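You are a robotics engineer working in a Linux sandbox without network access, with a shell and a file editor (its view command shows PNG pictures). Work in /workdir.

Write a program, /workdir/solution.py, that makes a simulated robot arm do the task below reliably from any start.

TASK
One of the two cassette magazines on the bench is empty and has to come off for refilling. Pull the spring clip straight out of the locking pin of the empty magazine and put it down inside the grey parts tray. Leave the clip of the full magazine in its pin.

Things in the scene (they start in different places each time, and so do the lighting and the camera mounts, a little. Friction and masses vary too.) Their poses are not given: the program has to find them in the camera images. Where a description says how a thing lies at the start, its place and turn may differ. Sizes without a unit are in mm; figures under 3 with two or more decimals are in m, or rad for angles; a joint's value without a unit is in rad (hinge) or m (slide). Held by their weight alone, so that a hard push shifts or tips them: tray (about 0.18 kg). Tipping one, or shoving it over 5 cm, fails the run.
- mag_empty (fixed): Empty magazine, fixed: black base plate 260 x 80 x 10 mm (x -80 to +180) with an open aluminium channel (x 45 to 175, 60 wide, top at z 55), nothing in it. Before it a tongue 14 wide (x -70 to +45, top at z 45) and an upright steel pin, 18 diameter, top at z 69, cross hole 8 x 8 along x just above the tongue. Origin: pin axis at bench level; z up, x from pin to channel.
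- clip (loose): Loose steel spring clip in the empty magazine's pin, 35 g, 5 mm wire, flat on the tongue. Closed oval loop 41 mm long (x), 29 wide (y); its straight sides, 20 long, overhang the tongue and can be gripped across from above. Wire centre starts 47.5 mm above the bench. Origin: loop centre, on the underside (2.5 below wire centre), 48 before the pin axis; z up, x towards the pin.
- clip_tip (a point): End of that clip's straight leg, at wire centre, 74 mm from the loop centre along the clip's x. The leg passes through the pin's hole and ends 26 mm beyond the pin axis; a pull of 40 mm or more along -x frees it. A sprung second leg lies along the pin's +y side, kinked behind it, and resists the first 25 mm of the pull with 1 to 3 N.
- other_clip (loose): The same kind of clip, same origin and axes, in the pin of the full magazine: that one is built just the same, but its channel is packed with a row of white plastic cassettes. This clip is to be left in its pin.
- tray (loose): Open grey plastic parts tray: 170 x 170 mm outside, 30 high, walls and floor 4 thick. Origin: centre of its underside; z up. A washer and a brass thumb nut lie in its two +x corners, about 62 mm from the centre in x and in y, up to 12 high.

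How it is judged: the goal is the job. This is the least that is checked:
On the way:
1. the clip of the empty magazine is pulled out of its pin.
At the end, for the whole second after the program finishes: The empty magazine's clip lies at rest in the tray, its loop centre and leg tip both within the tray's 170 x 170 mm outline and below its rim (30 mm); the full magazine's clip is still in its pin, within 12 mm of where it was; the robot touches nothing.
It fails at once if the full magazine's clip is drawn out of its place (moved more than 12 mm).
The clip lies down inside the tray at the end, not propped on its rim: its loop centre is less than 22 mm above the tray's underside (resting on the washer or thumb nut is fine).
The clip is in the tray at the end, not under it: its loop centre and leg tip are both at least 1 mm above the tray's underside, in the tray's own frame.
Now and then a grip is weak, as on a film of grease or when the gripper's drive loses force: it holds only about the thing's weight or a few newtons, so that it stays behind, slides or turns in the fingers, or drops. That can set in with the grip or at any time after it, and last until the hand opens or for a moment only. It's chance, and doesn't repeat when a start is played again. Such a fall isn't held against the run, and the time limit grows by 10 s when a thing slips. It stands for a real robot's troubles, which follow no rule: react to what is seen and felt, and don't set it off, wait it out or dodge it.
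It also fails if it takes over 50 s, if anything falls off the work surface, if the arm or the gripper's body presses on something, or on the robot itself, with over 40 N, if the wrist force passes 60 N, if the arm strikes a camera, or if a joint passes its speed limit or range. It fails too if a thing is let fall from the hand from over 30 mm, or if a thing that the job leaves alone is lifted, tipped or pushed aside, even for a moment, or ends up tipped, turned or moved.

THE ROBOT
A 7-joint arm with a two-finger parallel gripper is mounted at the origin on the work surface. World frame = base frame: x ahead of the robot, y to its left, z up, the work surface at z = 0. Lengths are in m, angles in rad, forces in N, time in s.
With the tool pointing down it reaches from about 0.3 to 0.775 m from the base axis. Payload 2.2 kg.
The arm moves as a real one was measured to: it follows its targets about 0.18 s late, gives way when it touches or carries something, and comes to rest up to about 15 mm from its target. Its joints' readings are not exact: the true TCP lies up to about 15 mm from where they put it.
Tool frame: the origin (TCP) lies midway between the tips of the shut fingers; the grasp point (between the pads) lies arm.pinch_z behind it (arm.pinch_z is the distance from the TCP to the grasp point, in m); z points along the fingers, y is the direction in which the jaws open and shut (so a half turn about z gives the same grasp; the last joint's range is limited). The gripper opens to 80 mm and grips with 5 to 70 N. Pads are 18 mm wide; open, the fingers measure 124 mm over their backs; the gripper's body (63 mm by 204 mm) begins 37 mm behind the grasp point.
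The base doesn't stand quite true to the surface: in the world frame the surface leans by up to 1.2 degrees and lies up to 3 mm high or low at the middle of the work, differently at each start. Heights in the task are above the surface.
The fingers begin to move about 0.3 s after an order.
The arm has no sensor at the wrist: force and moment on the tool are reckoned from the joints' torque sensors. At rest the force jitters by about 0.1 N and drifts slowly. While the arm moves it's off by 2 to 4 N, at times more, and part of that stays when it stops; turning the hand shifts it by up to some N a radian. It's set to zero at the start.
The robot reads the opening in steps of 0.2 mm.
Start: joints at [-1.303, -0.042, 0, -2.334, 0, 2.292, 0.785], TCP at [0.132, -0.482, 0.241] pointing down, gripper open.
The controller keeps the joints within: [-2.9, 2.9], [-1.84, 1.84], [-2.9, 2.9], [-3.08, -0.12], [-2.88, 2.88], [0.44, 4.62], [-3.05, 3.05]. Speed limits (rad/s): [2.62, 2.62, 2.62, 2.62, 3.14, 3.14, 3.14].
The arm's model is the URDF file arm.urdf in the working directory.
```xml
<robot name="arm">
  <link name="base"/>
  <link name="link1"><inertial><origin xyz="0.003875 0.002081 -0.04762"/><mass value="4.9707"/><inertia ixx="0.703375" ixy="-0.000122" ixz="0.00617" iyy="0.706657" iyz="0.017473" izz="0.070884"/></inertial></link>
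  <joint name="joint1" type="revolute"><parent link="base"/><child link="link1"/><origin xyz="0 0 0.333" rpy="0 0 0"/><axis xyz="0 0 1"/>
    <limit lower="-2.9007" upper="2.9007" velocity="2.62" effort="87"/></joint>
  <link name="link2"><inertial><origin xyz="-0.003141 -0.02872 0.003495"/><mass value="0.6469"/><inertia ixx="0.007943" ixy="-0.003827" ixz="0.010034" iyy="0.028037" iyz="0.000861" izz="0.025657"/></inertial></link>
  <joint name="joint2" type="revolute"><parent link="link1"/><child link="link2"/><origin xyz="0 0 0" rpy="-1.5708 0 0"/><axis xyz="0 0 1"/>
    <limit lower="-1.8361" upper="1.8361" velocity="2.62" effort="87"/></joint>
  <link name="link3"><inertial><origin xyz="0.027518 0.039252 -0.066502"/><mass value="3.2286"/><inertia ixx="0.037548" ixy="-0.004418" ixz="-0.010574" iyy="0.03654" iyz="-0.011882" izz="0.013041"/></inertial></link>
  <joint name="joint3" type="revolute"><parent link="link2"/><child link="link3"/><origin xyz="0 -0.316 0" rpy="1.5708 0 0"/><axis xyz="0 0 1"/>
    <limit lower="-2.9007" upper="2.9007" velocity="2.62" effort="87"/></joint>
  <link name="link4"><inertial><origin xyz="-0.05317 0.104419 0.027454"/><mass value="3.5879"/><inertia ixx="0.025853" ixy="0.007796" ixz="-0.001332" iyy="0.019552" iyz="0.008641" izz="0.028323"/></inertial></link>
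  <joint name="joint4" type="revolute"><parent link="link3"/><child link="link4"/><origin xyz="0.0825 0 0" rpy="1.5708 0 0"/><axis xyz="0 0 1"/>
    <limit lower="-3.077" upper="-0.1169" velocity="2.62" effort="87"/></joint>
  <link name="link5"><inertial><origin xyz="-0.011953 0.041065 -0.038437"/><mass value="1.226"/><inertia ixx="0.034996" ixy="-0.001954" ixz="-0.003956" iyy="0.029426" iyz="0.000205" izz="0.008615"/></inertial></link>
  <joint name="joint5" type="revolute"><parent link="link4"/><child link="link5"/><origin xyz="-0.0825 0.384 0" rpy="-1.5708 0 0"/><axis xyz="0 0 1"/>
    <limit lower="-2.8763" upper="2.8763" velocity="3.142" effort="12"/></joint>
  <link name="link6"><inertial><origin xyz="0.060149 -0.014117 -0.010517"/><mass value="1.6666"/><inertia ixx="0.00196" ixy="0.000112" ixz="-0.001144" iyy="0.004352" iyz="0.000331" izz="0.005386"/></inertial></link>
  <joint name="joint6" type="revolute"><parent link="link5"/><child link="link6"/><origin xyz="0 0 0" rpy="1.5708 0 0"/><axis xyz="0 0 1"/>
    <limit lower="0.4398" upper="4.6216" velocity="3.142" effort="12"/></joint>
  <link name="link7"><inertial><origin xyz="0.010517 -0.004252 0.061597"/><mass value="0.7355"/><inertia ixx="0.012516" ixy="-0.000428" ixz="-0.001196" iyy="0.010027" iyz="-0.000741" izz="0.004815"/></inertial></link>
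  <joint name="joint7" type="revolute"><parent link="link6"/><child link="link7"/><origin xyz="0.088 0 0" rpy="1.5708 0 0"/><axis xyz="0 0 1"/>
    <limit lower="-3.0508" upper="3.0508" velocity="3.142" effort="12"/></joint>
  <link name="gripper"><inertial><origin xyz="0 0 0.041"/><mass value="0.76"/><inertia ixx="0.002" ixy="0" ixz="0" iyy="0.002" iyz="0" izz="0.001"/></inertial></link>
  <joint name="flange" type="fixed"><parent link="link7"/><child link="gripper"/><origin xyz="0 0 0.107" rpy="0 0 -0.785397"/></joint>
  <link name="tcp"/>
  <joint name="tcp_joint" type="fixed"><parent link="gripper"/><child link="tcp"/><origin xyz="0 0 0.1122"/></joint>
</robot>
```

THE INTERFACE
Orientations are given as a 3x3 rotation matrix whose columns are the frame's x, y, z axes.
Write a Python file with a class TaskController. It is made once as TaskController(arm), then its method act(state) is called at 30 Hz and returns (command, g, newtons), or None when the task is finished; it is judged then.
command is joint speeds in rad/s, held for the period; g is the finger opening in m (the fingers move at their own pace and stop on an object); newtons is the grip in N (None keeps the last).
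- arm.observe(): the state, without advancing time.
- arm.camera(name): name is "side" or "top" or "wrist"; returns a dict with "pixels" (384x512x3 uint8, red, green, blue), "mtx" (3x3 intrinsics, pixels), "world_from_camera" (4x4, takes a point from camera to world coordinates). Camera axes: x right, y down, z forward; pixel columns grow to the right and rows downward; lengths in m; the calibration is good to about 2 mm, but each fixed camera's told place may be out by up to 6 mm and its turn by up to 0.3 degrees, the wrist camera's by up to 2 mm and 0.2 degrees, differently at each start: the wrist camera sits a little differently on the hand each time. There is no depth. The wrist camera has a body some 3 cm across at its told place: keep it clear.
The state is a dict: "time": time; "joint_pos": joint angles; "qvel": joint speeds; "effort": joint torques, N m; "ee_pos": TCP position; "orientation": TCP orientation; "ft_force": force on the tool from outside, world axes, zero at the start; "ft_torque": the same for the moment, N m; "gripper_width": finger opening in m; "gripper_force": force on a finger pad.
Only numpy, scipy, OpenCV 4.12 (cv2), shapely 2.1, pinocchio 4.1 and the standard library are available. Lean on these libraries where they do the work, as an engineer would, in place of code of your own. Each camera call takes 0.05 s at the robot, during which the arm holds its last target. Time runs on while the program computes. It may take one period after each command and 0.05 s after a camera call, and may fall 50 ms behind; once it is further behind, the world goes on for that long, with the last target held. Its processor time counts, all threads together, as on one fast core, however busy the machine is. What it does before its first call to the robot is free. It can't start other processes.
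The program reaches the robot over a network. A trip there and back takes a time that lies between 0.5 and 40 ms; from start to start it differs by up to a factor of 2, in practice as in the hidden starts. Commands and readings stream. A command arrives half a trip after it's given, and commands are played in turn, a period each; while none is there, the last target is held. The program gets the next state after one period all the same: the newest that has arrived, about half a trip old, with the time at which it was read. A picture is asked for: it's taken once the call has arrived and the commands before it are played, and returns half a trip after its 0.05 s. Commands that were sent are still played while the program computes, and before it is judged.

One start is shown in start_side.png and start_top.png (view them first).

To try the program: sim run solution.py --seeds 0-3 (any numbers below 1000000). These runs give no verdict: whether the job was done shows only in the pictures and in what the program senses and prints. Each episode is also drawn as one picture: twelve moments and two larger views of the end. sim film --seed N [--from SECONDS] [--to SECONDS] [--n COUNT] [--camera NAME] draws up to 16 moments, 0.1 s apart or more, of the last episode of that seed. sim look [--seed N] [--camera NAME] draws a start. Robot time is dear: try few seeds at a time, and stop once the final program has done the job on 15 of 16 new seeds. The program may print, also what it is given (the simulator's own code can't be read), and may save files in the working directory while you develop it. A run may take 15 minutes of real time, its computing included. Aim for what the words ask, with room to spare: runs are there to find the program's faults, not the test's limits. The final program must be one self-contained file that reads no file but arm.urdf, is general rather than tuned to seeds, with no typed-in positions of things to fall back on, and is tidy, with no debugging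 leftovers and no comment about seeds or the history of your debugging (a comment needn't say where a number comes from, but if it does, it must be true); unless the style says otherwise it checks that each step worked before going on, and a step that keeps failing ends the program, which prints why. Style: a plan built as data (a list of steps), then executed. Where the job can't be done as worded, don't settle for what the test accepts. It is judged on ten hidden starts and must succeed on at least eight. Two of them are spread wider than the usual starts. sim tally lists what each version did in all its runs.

View /workdir/start_side.png

View /workdir/start_top.png

```bash
cd /workdir; ls -la; sim --help; sim run --help; sim look --help; sim film --help; nproc; python3 -V
```

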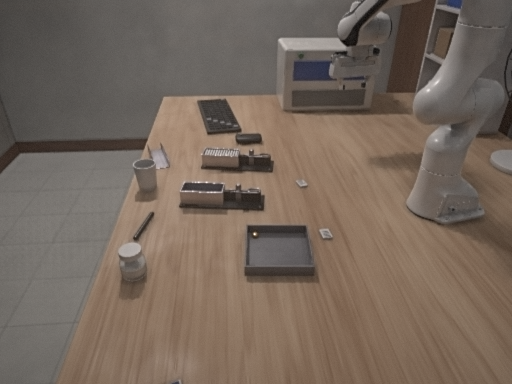

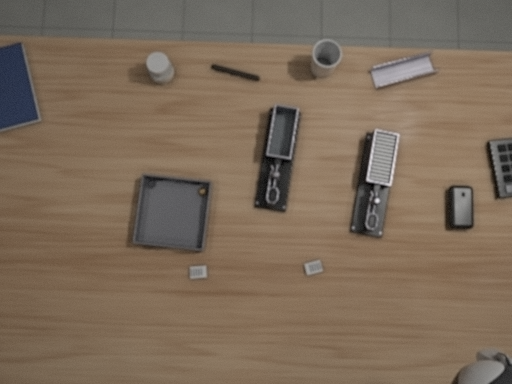

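```text
total 484
drwxr-xr-x  3 agent agent   4096 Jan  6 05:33 .
drwxr-xr-x 23 root  root    4096 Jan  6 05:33 ..
-rw-r--r--  1 agent agent   3568 Jan  1  1970 arm.urdf
drwxr-xr-x  2 agent agent   4096 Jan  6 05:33 pics
-rw-r--r--  1 agent agent 235562 Jan  1  1970 start_side.png
-rw-r--r--  1 agent agent 238711 Jan  1  1970 start_top.png
usage: sim [-h] {run,look,film,tally} ...

positional arguments:
  {run,look,film,tally}

options:
  -h, --help            show this help message and exit
usage: sim run [-h] [--seeds SEEDS] [--film] program

positional arguments:
  program

options:
  -h, --help     show this help message and exit
  --seeds SEEDS
  --film
usage: sim look [-h] [--seed SEED] [--camera CAMERA]

options:
  -h, --help       show this help message and exit
  --seed SEED
  --camera CAMERA
usage: sim film [-h] [--seed SEED] [--from START] [--to STOP] [--n N]
                [--camera CAMERA]

options:
  -h, --help       show this help message and exit
  --seed SEED
  --from START
  --to STOP
  --n N
  --camera CAMERA
4
Python 3.13.15
```

```bash
cd /workdir; for s in 1 2 3 4 5 6; do sim look --seed $s --camera top; done; sim look --seed 1; sim look --seed 1 --camera wrist; ls pics; sim tally; python3 -c "import cv2, pinocchio, scipy, shapely; print('ok')"; pip list 2>/dev/null
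```

```text
picture: /workdir/pics/look_1.png
picture: /workdir/pics/look_2.png
picture: /workdir/pics/look_3.png
picture: /workdir/pics/look_4.png
picture: /workdir/pics/look_5.png
picture: /workdir/pics/look_6.png
picture: /workdir/pics/look_7.png
picture: /workdir/pics/look_8.png
look_1.png
look_2.png
look_3.png
look_4.png
look_5.png
look_6.png
look_7.png
look_8.png
no runs yet
ok
```

```bash
cd /workdir; python3 -c "
import cv2,numpy as np
ims=[cv2.imread(f'pics/look_{i}.png') for i in range(1,9)]
print([i.shape for i in ims])
cv2.imwrite('/tmp/m.png',np.vstack([np.hstack(ims[:3]),np.hstack(ims[3:6])]))
"
```

View /tmp/m.png

View /workdir/pics/look_8.png

```text
[(384, 512, 3), (384, 512, 3), (384, 512, 3), (384, 512, 3), (384, 512, 3), (384, 512, 3), (384, 512, 3), (384, 512, 3)]
```

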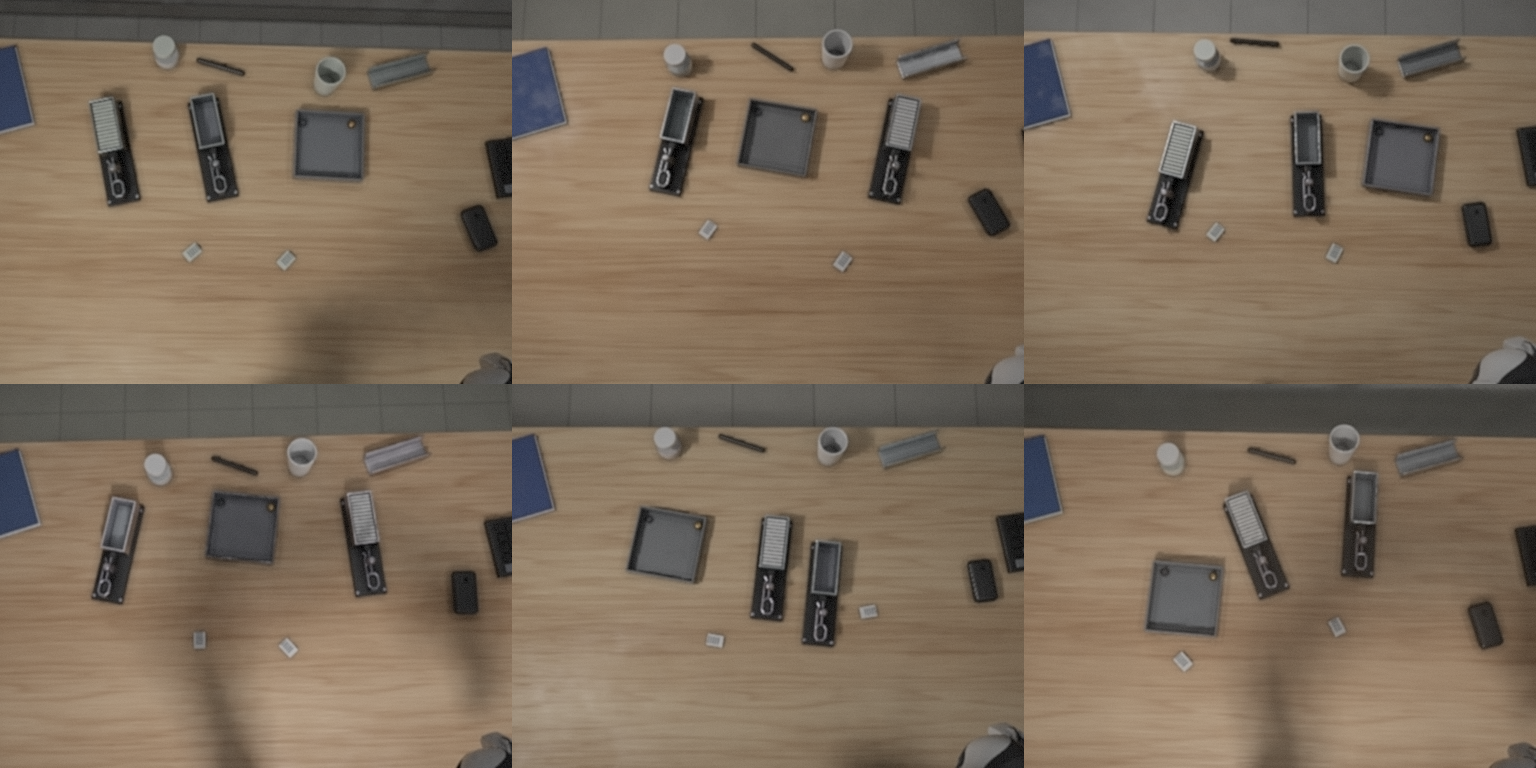

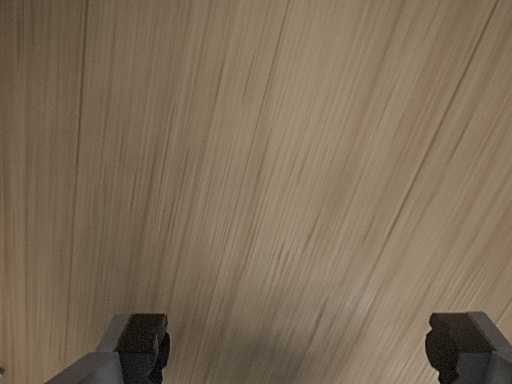

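```bash
cd /workdir; mkdir -p dev data; cat > dev/probe0.py <<'E'
import numpy as np, pickle, time, os
class TaskController:
    def __init__(s, arm):
        s.arm=arm
    def act(s, st):
        d={n:s.arm.camera(n) for n in ("top","side","wrist")}
        d['state']=st
        n=len([f for f in os.listdir('data') if f.startswith('s0_')])
        pickle.dump(d,open(f'data/s0_{time.time_ns()}.pkl','wb'))
        np.set_printoptions(precision=4,suppress=True)
        print(s.arm.pinch_z, [a for a in dir(s.arm) if a[0]!='_'], st)
        for k in ("top","side","wrist"): print(k,d[k]['mtx'],d[k]['world_from_camera'],d[k].keys())
        T=np.eye(4);T[:3,:3]=st['orientation'];T[:3,3]=st['ee_pos']
        print(np.linalg.inv(T)@d['wrist']['world_from_camera'])
        return None
E
time sim run dev/probe0.py --seeds 0-1; ls data; sim tally
```

```text
seed 0: ran (1.49 s)
  peaks (forces smoothed over 0.04 s; joint_speed as a share of its limit): {'wrist_N': 0.05, 'joint_speed': 0.0}
  printed:
    0.0088 ['PlanningError', 'camera', 'observe', 'pinch_z'] {'time': 0.0, 'joint_pos': array([-1.3031, -0.0428,  0.0001, -2.3375,  0.    ,  2.2924,  0.7854]), 'qvel': array([-0.0024, -0.002 , -0.0021, -0.001 ,  0.0007,  0.0035,  0.0005]), 'effort': array([ -0.0789, -26.6341,  -0.1063,  21.1239,   0.4688,   2.3676,
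             0.0203]), 'ee_pos': array([ 0.132 , -0.481 ,  0.2404]), 'orientation': array([[ 0.2646, -0.9644, -0.0006],
           [-0.9644, -0.2646,  0.0021],
           [-0.0022,  0.    , -1.    ]]), 'ft_force': array([0., 0., 0.]), 'ft_torque': array([-0.0015, -0.001 , -0.0022]), 'gripper_force': 0.0, 'gripper_width': 0.080541}
    top [[487.6433   0.     257.6832]
     [  0.     487.6433 195.9786]
     [  0.       0.       1.    ]] [[ 0.011  -0.9889  0.1482  0.3654]
     [-0.9999 -0.0092  0.0124 -0.0376]
     [-0.0108 -0.1483 -0.9889  1.2048]
     [ 0.      0.      0.      1.    ]] dict_keys(['pixels', 'mtx', 'world_from_camera'])
    side [[389.117   0.    263.451]
     [  0.    389.117 196.27 ]
     [  0.      0.      1.   ]] [[-0.9985  0.0326 -0.0449  0.5924]
     [ 0.0554  0.5552 -0.8299  0.9355]
     [-0.0022 -0.8311 -0.5561  0.7036]
     [ 0.      0.      0.      1.    ]] dict_keys(['pixels', 'mtx', 'world_from_camera'])
    wrist [[377.7653   0.     262.5222]
     [  0.     377.7653 188.8228]
     [  0.       0.       1.    ]] [[-0.9646 -0.2441 -0.1001  0.1665]
     [-0.2638  0.8911  0.3692 -0.5585]
     [-0.0009  0.3825 -0.924   0.3329]
     [ 0.      0.      0.      1.    ]] dict_keys(['pixels', 'mtx', 'world_from_camera'])
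    [[-0.0008 -0.9248 -0.3805  0.0837]
     [ 1.     -0.0004 -0.0011 -0.0127]
     [ 0.0009 -0.3805  0.9248 -0.0927]
     [ 0.      0.      0.      1.    ]]
seed 1: ran (1.52 s)
  peaks (forces smoothed over 0.04 s; joint_speed as a share of its limit): {'wrist_N': 0.06, 'joint_speed': 0.0}
  printed:
    0.0088 ['PlanningError', 'camera', 'observe', 'pinch_z'] {'time': 0.0, 'joint_pos': array([-1.3031, -0.0428,  0.0001, -2.3375,  0.    ,  2.2924,  0.7854]), 'qvel': array([-0.002 ,  0.0002,  0.0028,  0.002 ,  0.0011,  0.0015,  0.0011]), 'effort': array([  0.4384, -26.7905,   0.4247,  21.0501,   0.4662,   2.3557,
             0.0202]), 'ee_pos': array([ 0.132 , -0.481 ,  0.2404]), 'orientation': array([[ 0.2646, -0.9644, -0.0006],
           [-0.9644, -0.2646,  0.0021],
           [-0.0022,  0.    , -1.    ]]), 'ft_force': array([0., 0., 0.]), 'ft_torque': array([ 0.0022, -0.0051,  0.0015]), 'gripper_force': 0.0, 'gripper_width': 0.080541}
    top [[487.6433   0.     257.6832]
     [  0.     487.6433 195.9786]
     [  0.       0.       1.    ]] [[ 0.0146 -0.9905  0.1369  0.384 ]
     [-0.9995 -0.0182 -0.025  -0.0022]
     [ 0.0273 -0.1364 -0.9903  1.1867]
     [ 0.      0.      0.      1.    ]] dict_keys(['pixels', 'mtx', 'world_from_camera'])
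    side [[389.117   0.    263.451]
     [  0.    389.117 196.27 ]
     [  0.      0.      1.   ]] [[-0.9959  0.0358 -0.0836  0.62  ]
     [ 0.0898  0.5344 -0.8405  0.9415]
     [ 0.0146 -0.8445 -0.5354  0.6837]
     [ 0.      0.      0.      1.    ]] dict_keys(['pixels', 'mtx', 'world_from_camera'])
    wrist [[377.7653   0.     262.5222]
     [  0.     377.7653 188.8228]
     [  0.       0.       1.    ]] [[-0.9646 -0.2441 -0.1001  0.1665]
     [-0.2638  0.8911  0.3692 -0.5585]
     [-0.0009  0.3825 -0.924   0.3329]
     [ 0.      0.      0.      1.    ]] dict_keys(['pixels', 'mtx', 'world_from_camera'])
    [[-0.0008 -0.9248 -0.3805  0.0837]
     [ 1.     -0.0004 -0.0011 -0.0127]
     [ 0.0009 -0.3805  0.9248 -0.0927]
     [ 0.      0.      0.      1.    ]]
2 run
s0_1799213674190747436.pkl
s0_1799213674866573760.pkl
version 1, dev/probe0.py: 2 runs, on seeds 0-1; peak wrist force 0 N, highest fall 0 mm, largest shift of a thing to be left alone 0 mm
The program as it stands hasn't run.

real	0m4.459s
user	0m0.035s
sys	0m0.005s
```

```bash
cd /workdir; cat > dev/probe0.py <<'E'
import numpy as np, pickle, time, os
class TaskController:
    def __init__(s, arm):
        s.arm=arm
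    def act(s, st):
        d={n:s.arm.camera(n) for n in ("top","side")}
        d['state']=st
        pickle.dump(d,open(f'data/s0_{time.time_ns()}.pkl','wb'))
        return None
E
sim run dev/probe0.py --seeds 2-15 | grep -c ran; python3 -c "
import cv2,numpy as np,glob,pickle
ims=[pickle.load(open(f,'rb'))['top']['pixels'][:300,:,::-1] for f in sorted(glob.glob('data/s0_*'))]
cv2.imwrite('/tmp/m.png',np.vstack([np.hstack(ims[i:i+4]) for i in range(0,16,4)]))
cv2.imwrite('/tmp/z.png',cv2.resize(ims[0][80:270,110:420],None,fx=4,fy=4,interpolation=cv2.INTER_CUBIC))
"
```

View /tmp/m.png

View /tmp/z.png

```text
14
```

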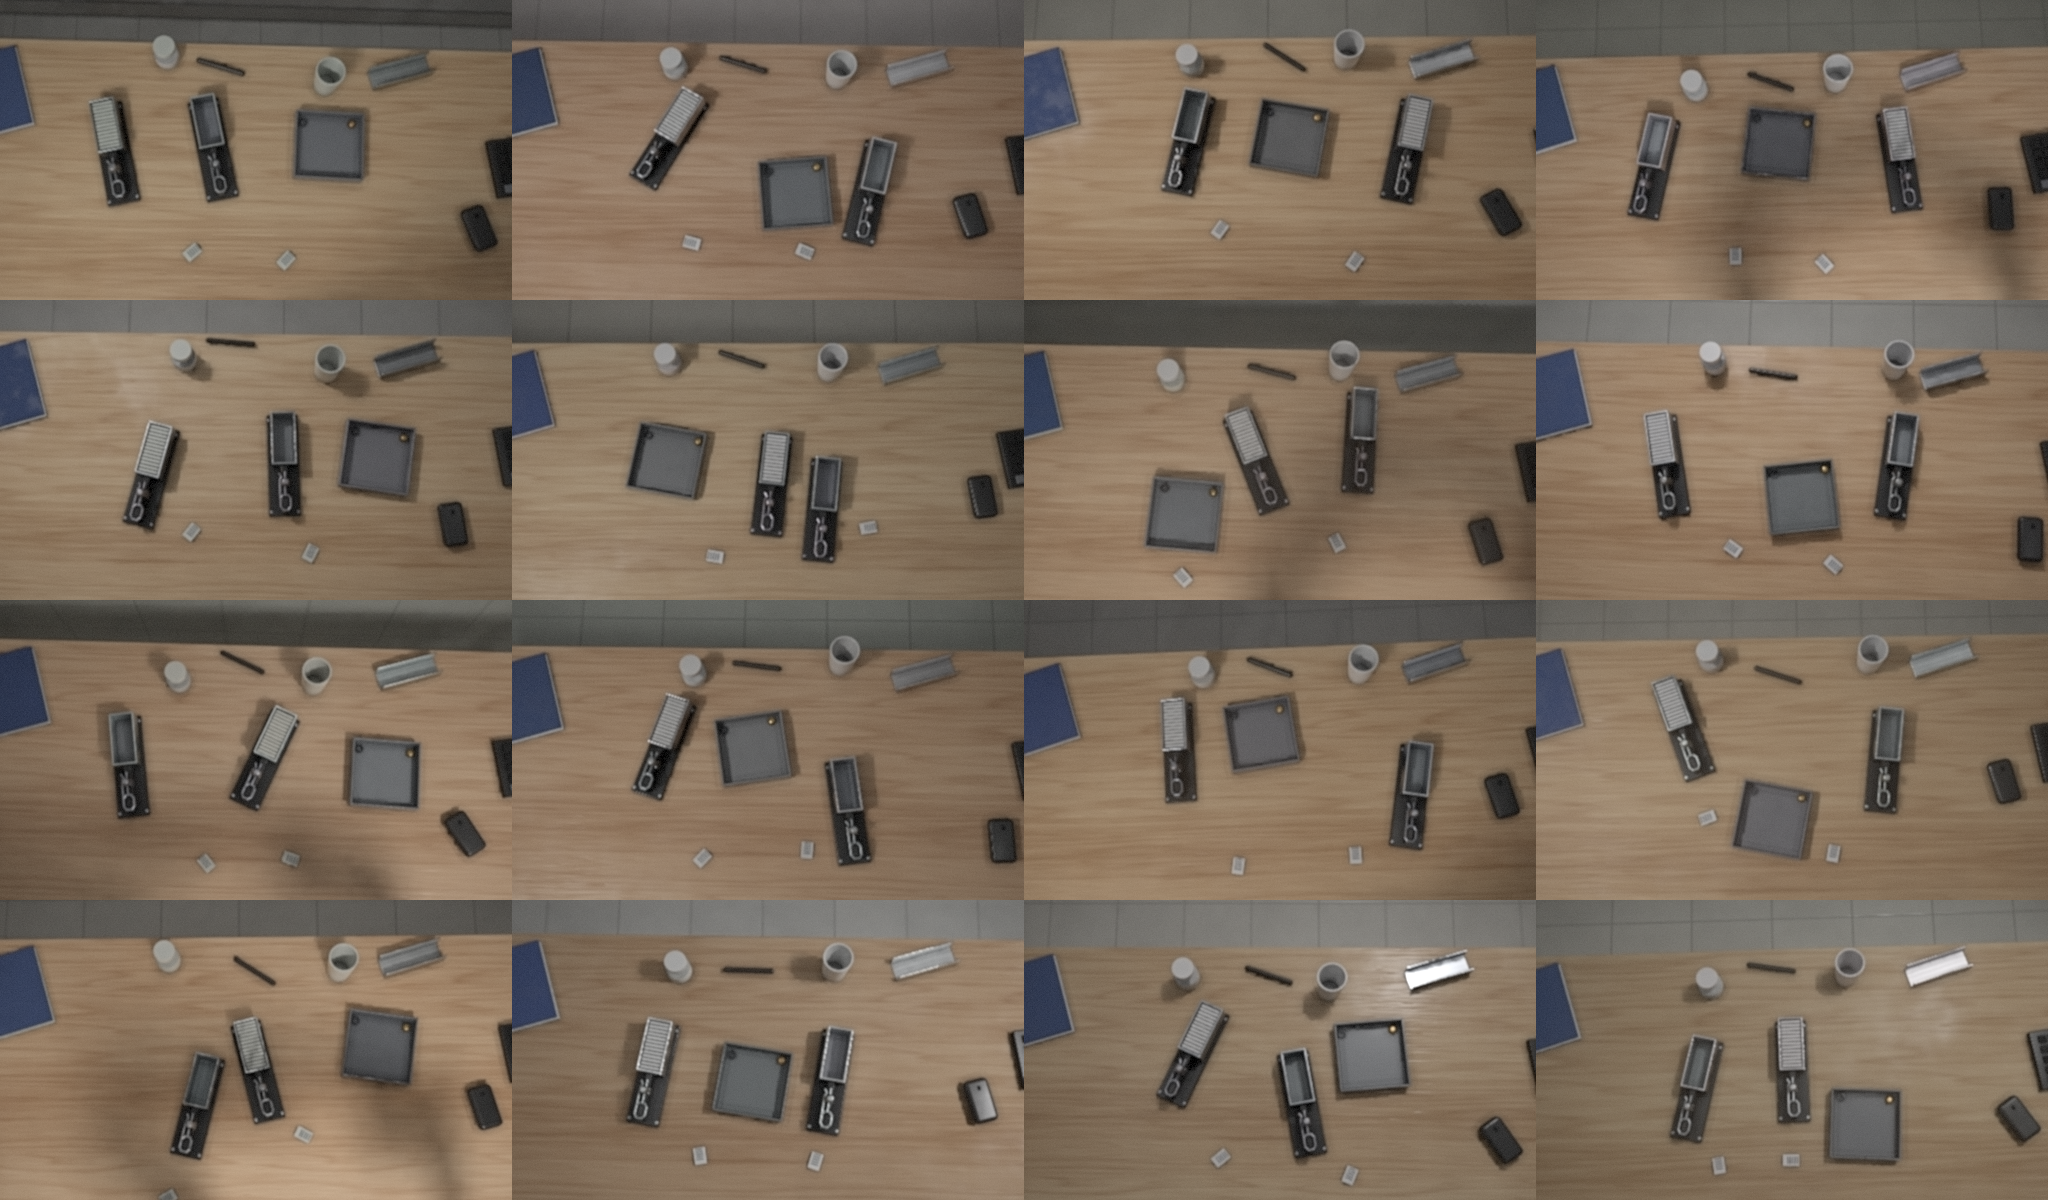

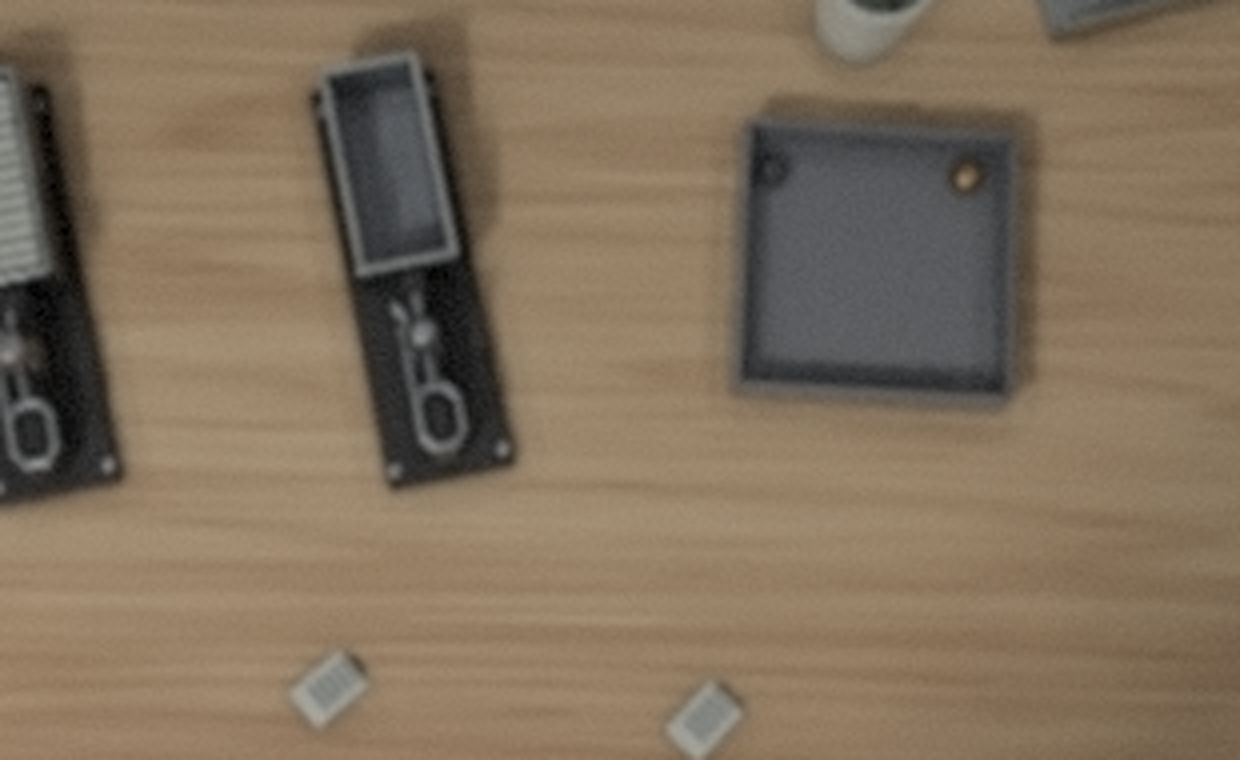

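```bash
cd /workdir; cat > dev/vis0.py <<'E'
import numpy as np, cv2
def pose(x=0,y=0,z=0,yaw=0):
    T=np.eye(4);c,s=np.cos(yaw),np.sin(yaw);T[:2,:2]=[[c,-s],[s,c]];T[:3,3]=x,y,z;return T
def apply(T,p): return np.asarray(p)@T[:3,:3].T+T[:3,3]
class View:
    def __init__(s,shot):
        s.rgb=shot['pixels'].astype(np.float32); s.K=np.array(shot['mtx']); s.T=np.array(shot['world_from_camera'])
        s.P=s.K@np.linalg.inv(s.T)[:3]
        s.grey=s.rgb.mean(2)
        b=cv2.GaussianBlur(s.rgb,(0,0),0.8)
        s.warm=(b[...,0]-b[...,2])/(b.sum(2)+20)
    def project(s,p):
        h=np.asarray(p)@s.P[:,:3].T+s.P[:,3]; return h[...,:2]/h[...,2:]
    def plan(s,img,T,xr,yr,step,border=0.):
        G=np.array([[step,0,xr[0]],[0,step,yr[0]],[0,0,0],[0,0,1]])
        size=(int(round((xr[1]-xr[0])/step))+1,int(round((yr[1]-yr[0])/step))+1)
        return cv2.warpPerspective(img,s.P@T@G,size,flags=cv2.INTER_LINEAR|cv2.WARP_INVERSE_MAP,borderValue=border)
    def sample(s,img,p):
        uv=s.project(p).astype(np.float32).reshape(1,-1,2)
        return cv2.remap(img,uv,None,cv2.INTER_LINEAR,borderMode=cv2.BORDER_REPLICATE).reshape(np.shape(p)[:-1])
XR,YR,STEP=(0.2,0.92),(-0.6,0.6),0.005
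def find_rects(view,neutral,half,z,count,yaws):
    m=view.plan(neutral,pose(z=z),XR,YR,STEP)
    rim=0.012
    r=int((np.hypot(*half)+rim)/STEP)+2
    gx,gy=np.meshgrid(*[np.arange(-r,r+1)*STEP]*2)
    sc=[]
    for a in yaws:
        d=np.maximum(abs(gx*np.cos(a)+gy*np.sin(a))-half[0],abs(gy*np.cos(a)-gx*np.sin(a))-half[1])
        ins=np.clip(0.5-d/STEP,0,1); out=np.clip(0.5-(d-rim)/STEP,0,1)-ins
        sc.append(cv2.filter2D(m,-1,(ins/ins.sum()-out/out.sum()).astype(np.float32),borderType=cv2.BORDER_CONSTANT))
    sc=np.array(sc); best=sc.max(0); res=[]
    for _ in range(count):
        i,j=np.unravel_index(best.argmax(),best.shape)
        res.append((pose(XR[0]+j*STEP,YR[0]+i*STEP,0,yaws[sc[:,i,j].argmax()]),best[i,j]))
        cv2.circle(best,(int(j),int(i)),int(0.08/STEP),-1,-1)
    return res
def patch(x0,x1,y0,y1,z,n=12):
    X,Y=np.meshgrid(np.linspace(x0,x1,n),np.linspace(y0,y1,n)); return np.c_[X.ravel(),Y.ravel(),np.full(n*n,z)]
def survey(view):
    wood=np.median(view.plan(view.warm,pose(),(0.3,0.75),(-0.4,0.4),0.01))
    neutral=np.clip((0.75*wood-view.warm)/(0.4*wood),0,1).astype(np.float32)
    mags=[]
    for T,s in find_rects(view,neutral,(0.13,0.04),0.015,3,np.radians(np.arange(-90,90,3))):
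        c=[T@pose(yaw=a)@pose(x=-0.05) for a in (0,np.pi)]
        T=max(c,key=lambda T:view.sample(view.grey,apply(T,patch(.045,.175,-.03,.03,.055))).mean())
        mags.append((T,s,view.sample(view.grey,apply(T,patch(.06,.16,-.018,.018,.055))).mean()))
    tray=find_rects(view,neutral,(0.085,0.085),0.025,2,np.radians(np.arange(-45,45,3)))
    return mags,tray,wood,neutral
if __name__=='__main__':
    import glob,pickle,time
    cv2.setNumThreads(1);ims=[]
    for f in sorted(glob.glob('data/s0_*')):
        v=View(pickle.load(open(f,'rb'))['top']);t=time.time();m,tr,w,n=survey(v)
        print(round(time.time()-t,2),round(w,3),[(T[:2,3].round(3).tolist(),round(float(s),2),int(g)) for T,s,g in m],[round(float(s),2) for T,s in tr])
        im=cv2.cvtColor((n*160).astype(np.uint8),cv2.COLOR_GRAY2BGR)
        for T,s,g in m[:2]:
            cv2.polylines(im,[v.project(apply(T,[[-.08,-.04,.01],[.18,-.04,.01],[.18,.04,.01],[-.08,.04,.01],[0,0,.01]])).round().astype(int)],True,(0,0,255))
        cv2.polylines(im,[v.project(apply(tr[0][0],[[-.085,-.085,.03],[.085,-.085,.03],[.085,.085,.03],[-.085,.085,.03]])).round().astype(int)],True,(0,255,0))
        ims.append(im[:300])
    cv2.imwrite('/tmp/m.png',np.vstack([np.hstack(ims[i:i+4]) for i in range(0,16,4)]))
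E
python3 dev/vis0.py
```

View /tmp/m.png

```text
0.23 0.12 [([0.621, 0.075], 0.82, 70), ([0.607, 0.312], 0.79, 122), ([0.84, 0.568], 0.59, 74)] [0.83, 0.37]
0.19 0.116 [([0.512, -0.257], 0.84, 74), ([0.65, 0.258], 0.78, 140), ([0.845, 0.568], 0.59, 75)] [0.82, 0.38]
0.21 0.125 [([0.607, -0.292], 0.81, 118), ([0.631, 0.248], 0.8, 53), ([0.845, 0.568], 0.57, 92)] [0.83, 0.37]
0.2 0.118 [([0.6, -0.303], 0.82, 126), ([0.601, 0.328], 0.79, 98), ([0.845, 0.568], 0.62, 74)] [0.84, 0.4]
0.19 0.113 [([0.56, -0.093], 0.85, 63), ([0.526, 0.253], 0.83, 145), ([0.745, 0.562], 0.62, 75)] [0.77, 0.4]
0.2 0.107 [([0.46, -0.16], 0.85, 65), ([0.525, -0.035], 0.84, 130), ([0.845, 0.568], 0.6, 79)] [0.82, 0.38]
0.2 0.117 [([0.609, 0.015], 0.75, 133), ([0.66, -0.222], 0.7, 76), ([0.845, 0.568], 0.61, 72)] [0.85, 0.38]
0.22 0.123 [([0.586, -0.252], 0.82, 77), ([0.572, 0.302], 0.76, 143), ([0.745, 0.562], 0.59, 83)] [0.81, 0.38]
0.19 0.121 [([0.599, -0.02], 0.84, 135), ([0.571, 0.302], 0.81, 73), ([0.845, 0.568], 0.62, 63)] [0.77, 0.4]
0.18 0.12 [([0.48, -0.205], 0.87, 65), ([0.637, 0.273], 0.78, 137), ([0.845, 0.568], 0.61, 77)] [0.84, 0.39]
0.17 0.125 [([0.496, -0.305], 0.84, 74), ([0.63, 0.26], 0.7, 136), ([0.845, 0.568], 0.59, 74)] [0.83, 0.37]
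0.17 0.117 [([0.581, -0.227], 0.79, 79), ([0.673, 0.257], 0.77, 135), ([0.845, 0.568], 0.56, 89)] [0.86, 0.36]
0.22 0.126 [([0.451, 0.155], 0.84, 65), ([0.542, -0.013], 0.82, 123), ([0.84, 0.568], 0.61, 76)] [0.84, 0.4]
0.21 0.114 [([0.526, -0.152], 0.84, 75), ([0.541, 0.288], 0.8, 146), ([0.745, 0.562], 0.59, 73)] [0.82, 0.41]
0.18 0.107 [([0.501, -0.053], 0.85, 74), ([0.618, 0.238], 0.81, 146), ([0.745, 0.562], 0.58, 70)] [0.66, 0.37]
0.18 0.104 [([0.58, -0.02], 0.84, 135), ([0.541, 0.23], 0.8, 80), ([0.745, 0.562], 0.59, 68)] [0.83, 0.38]
```

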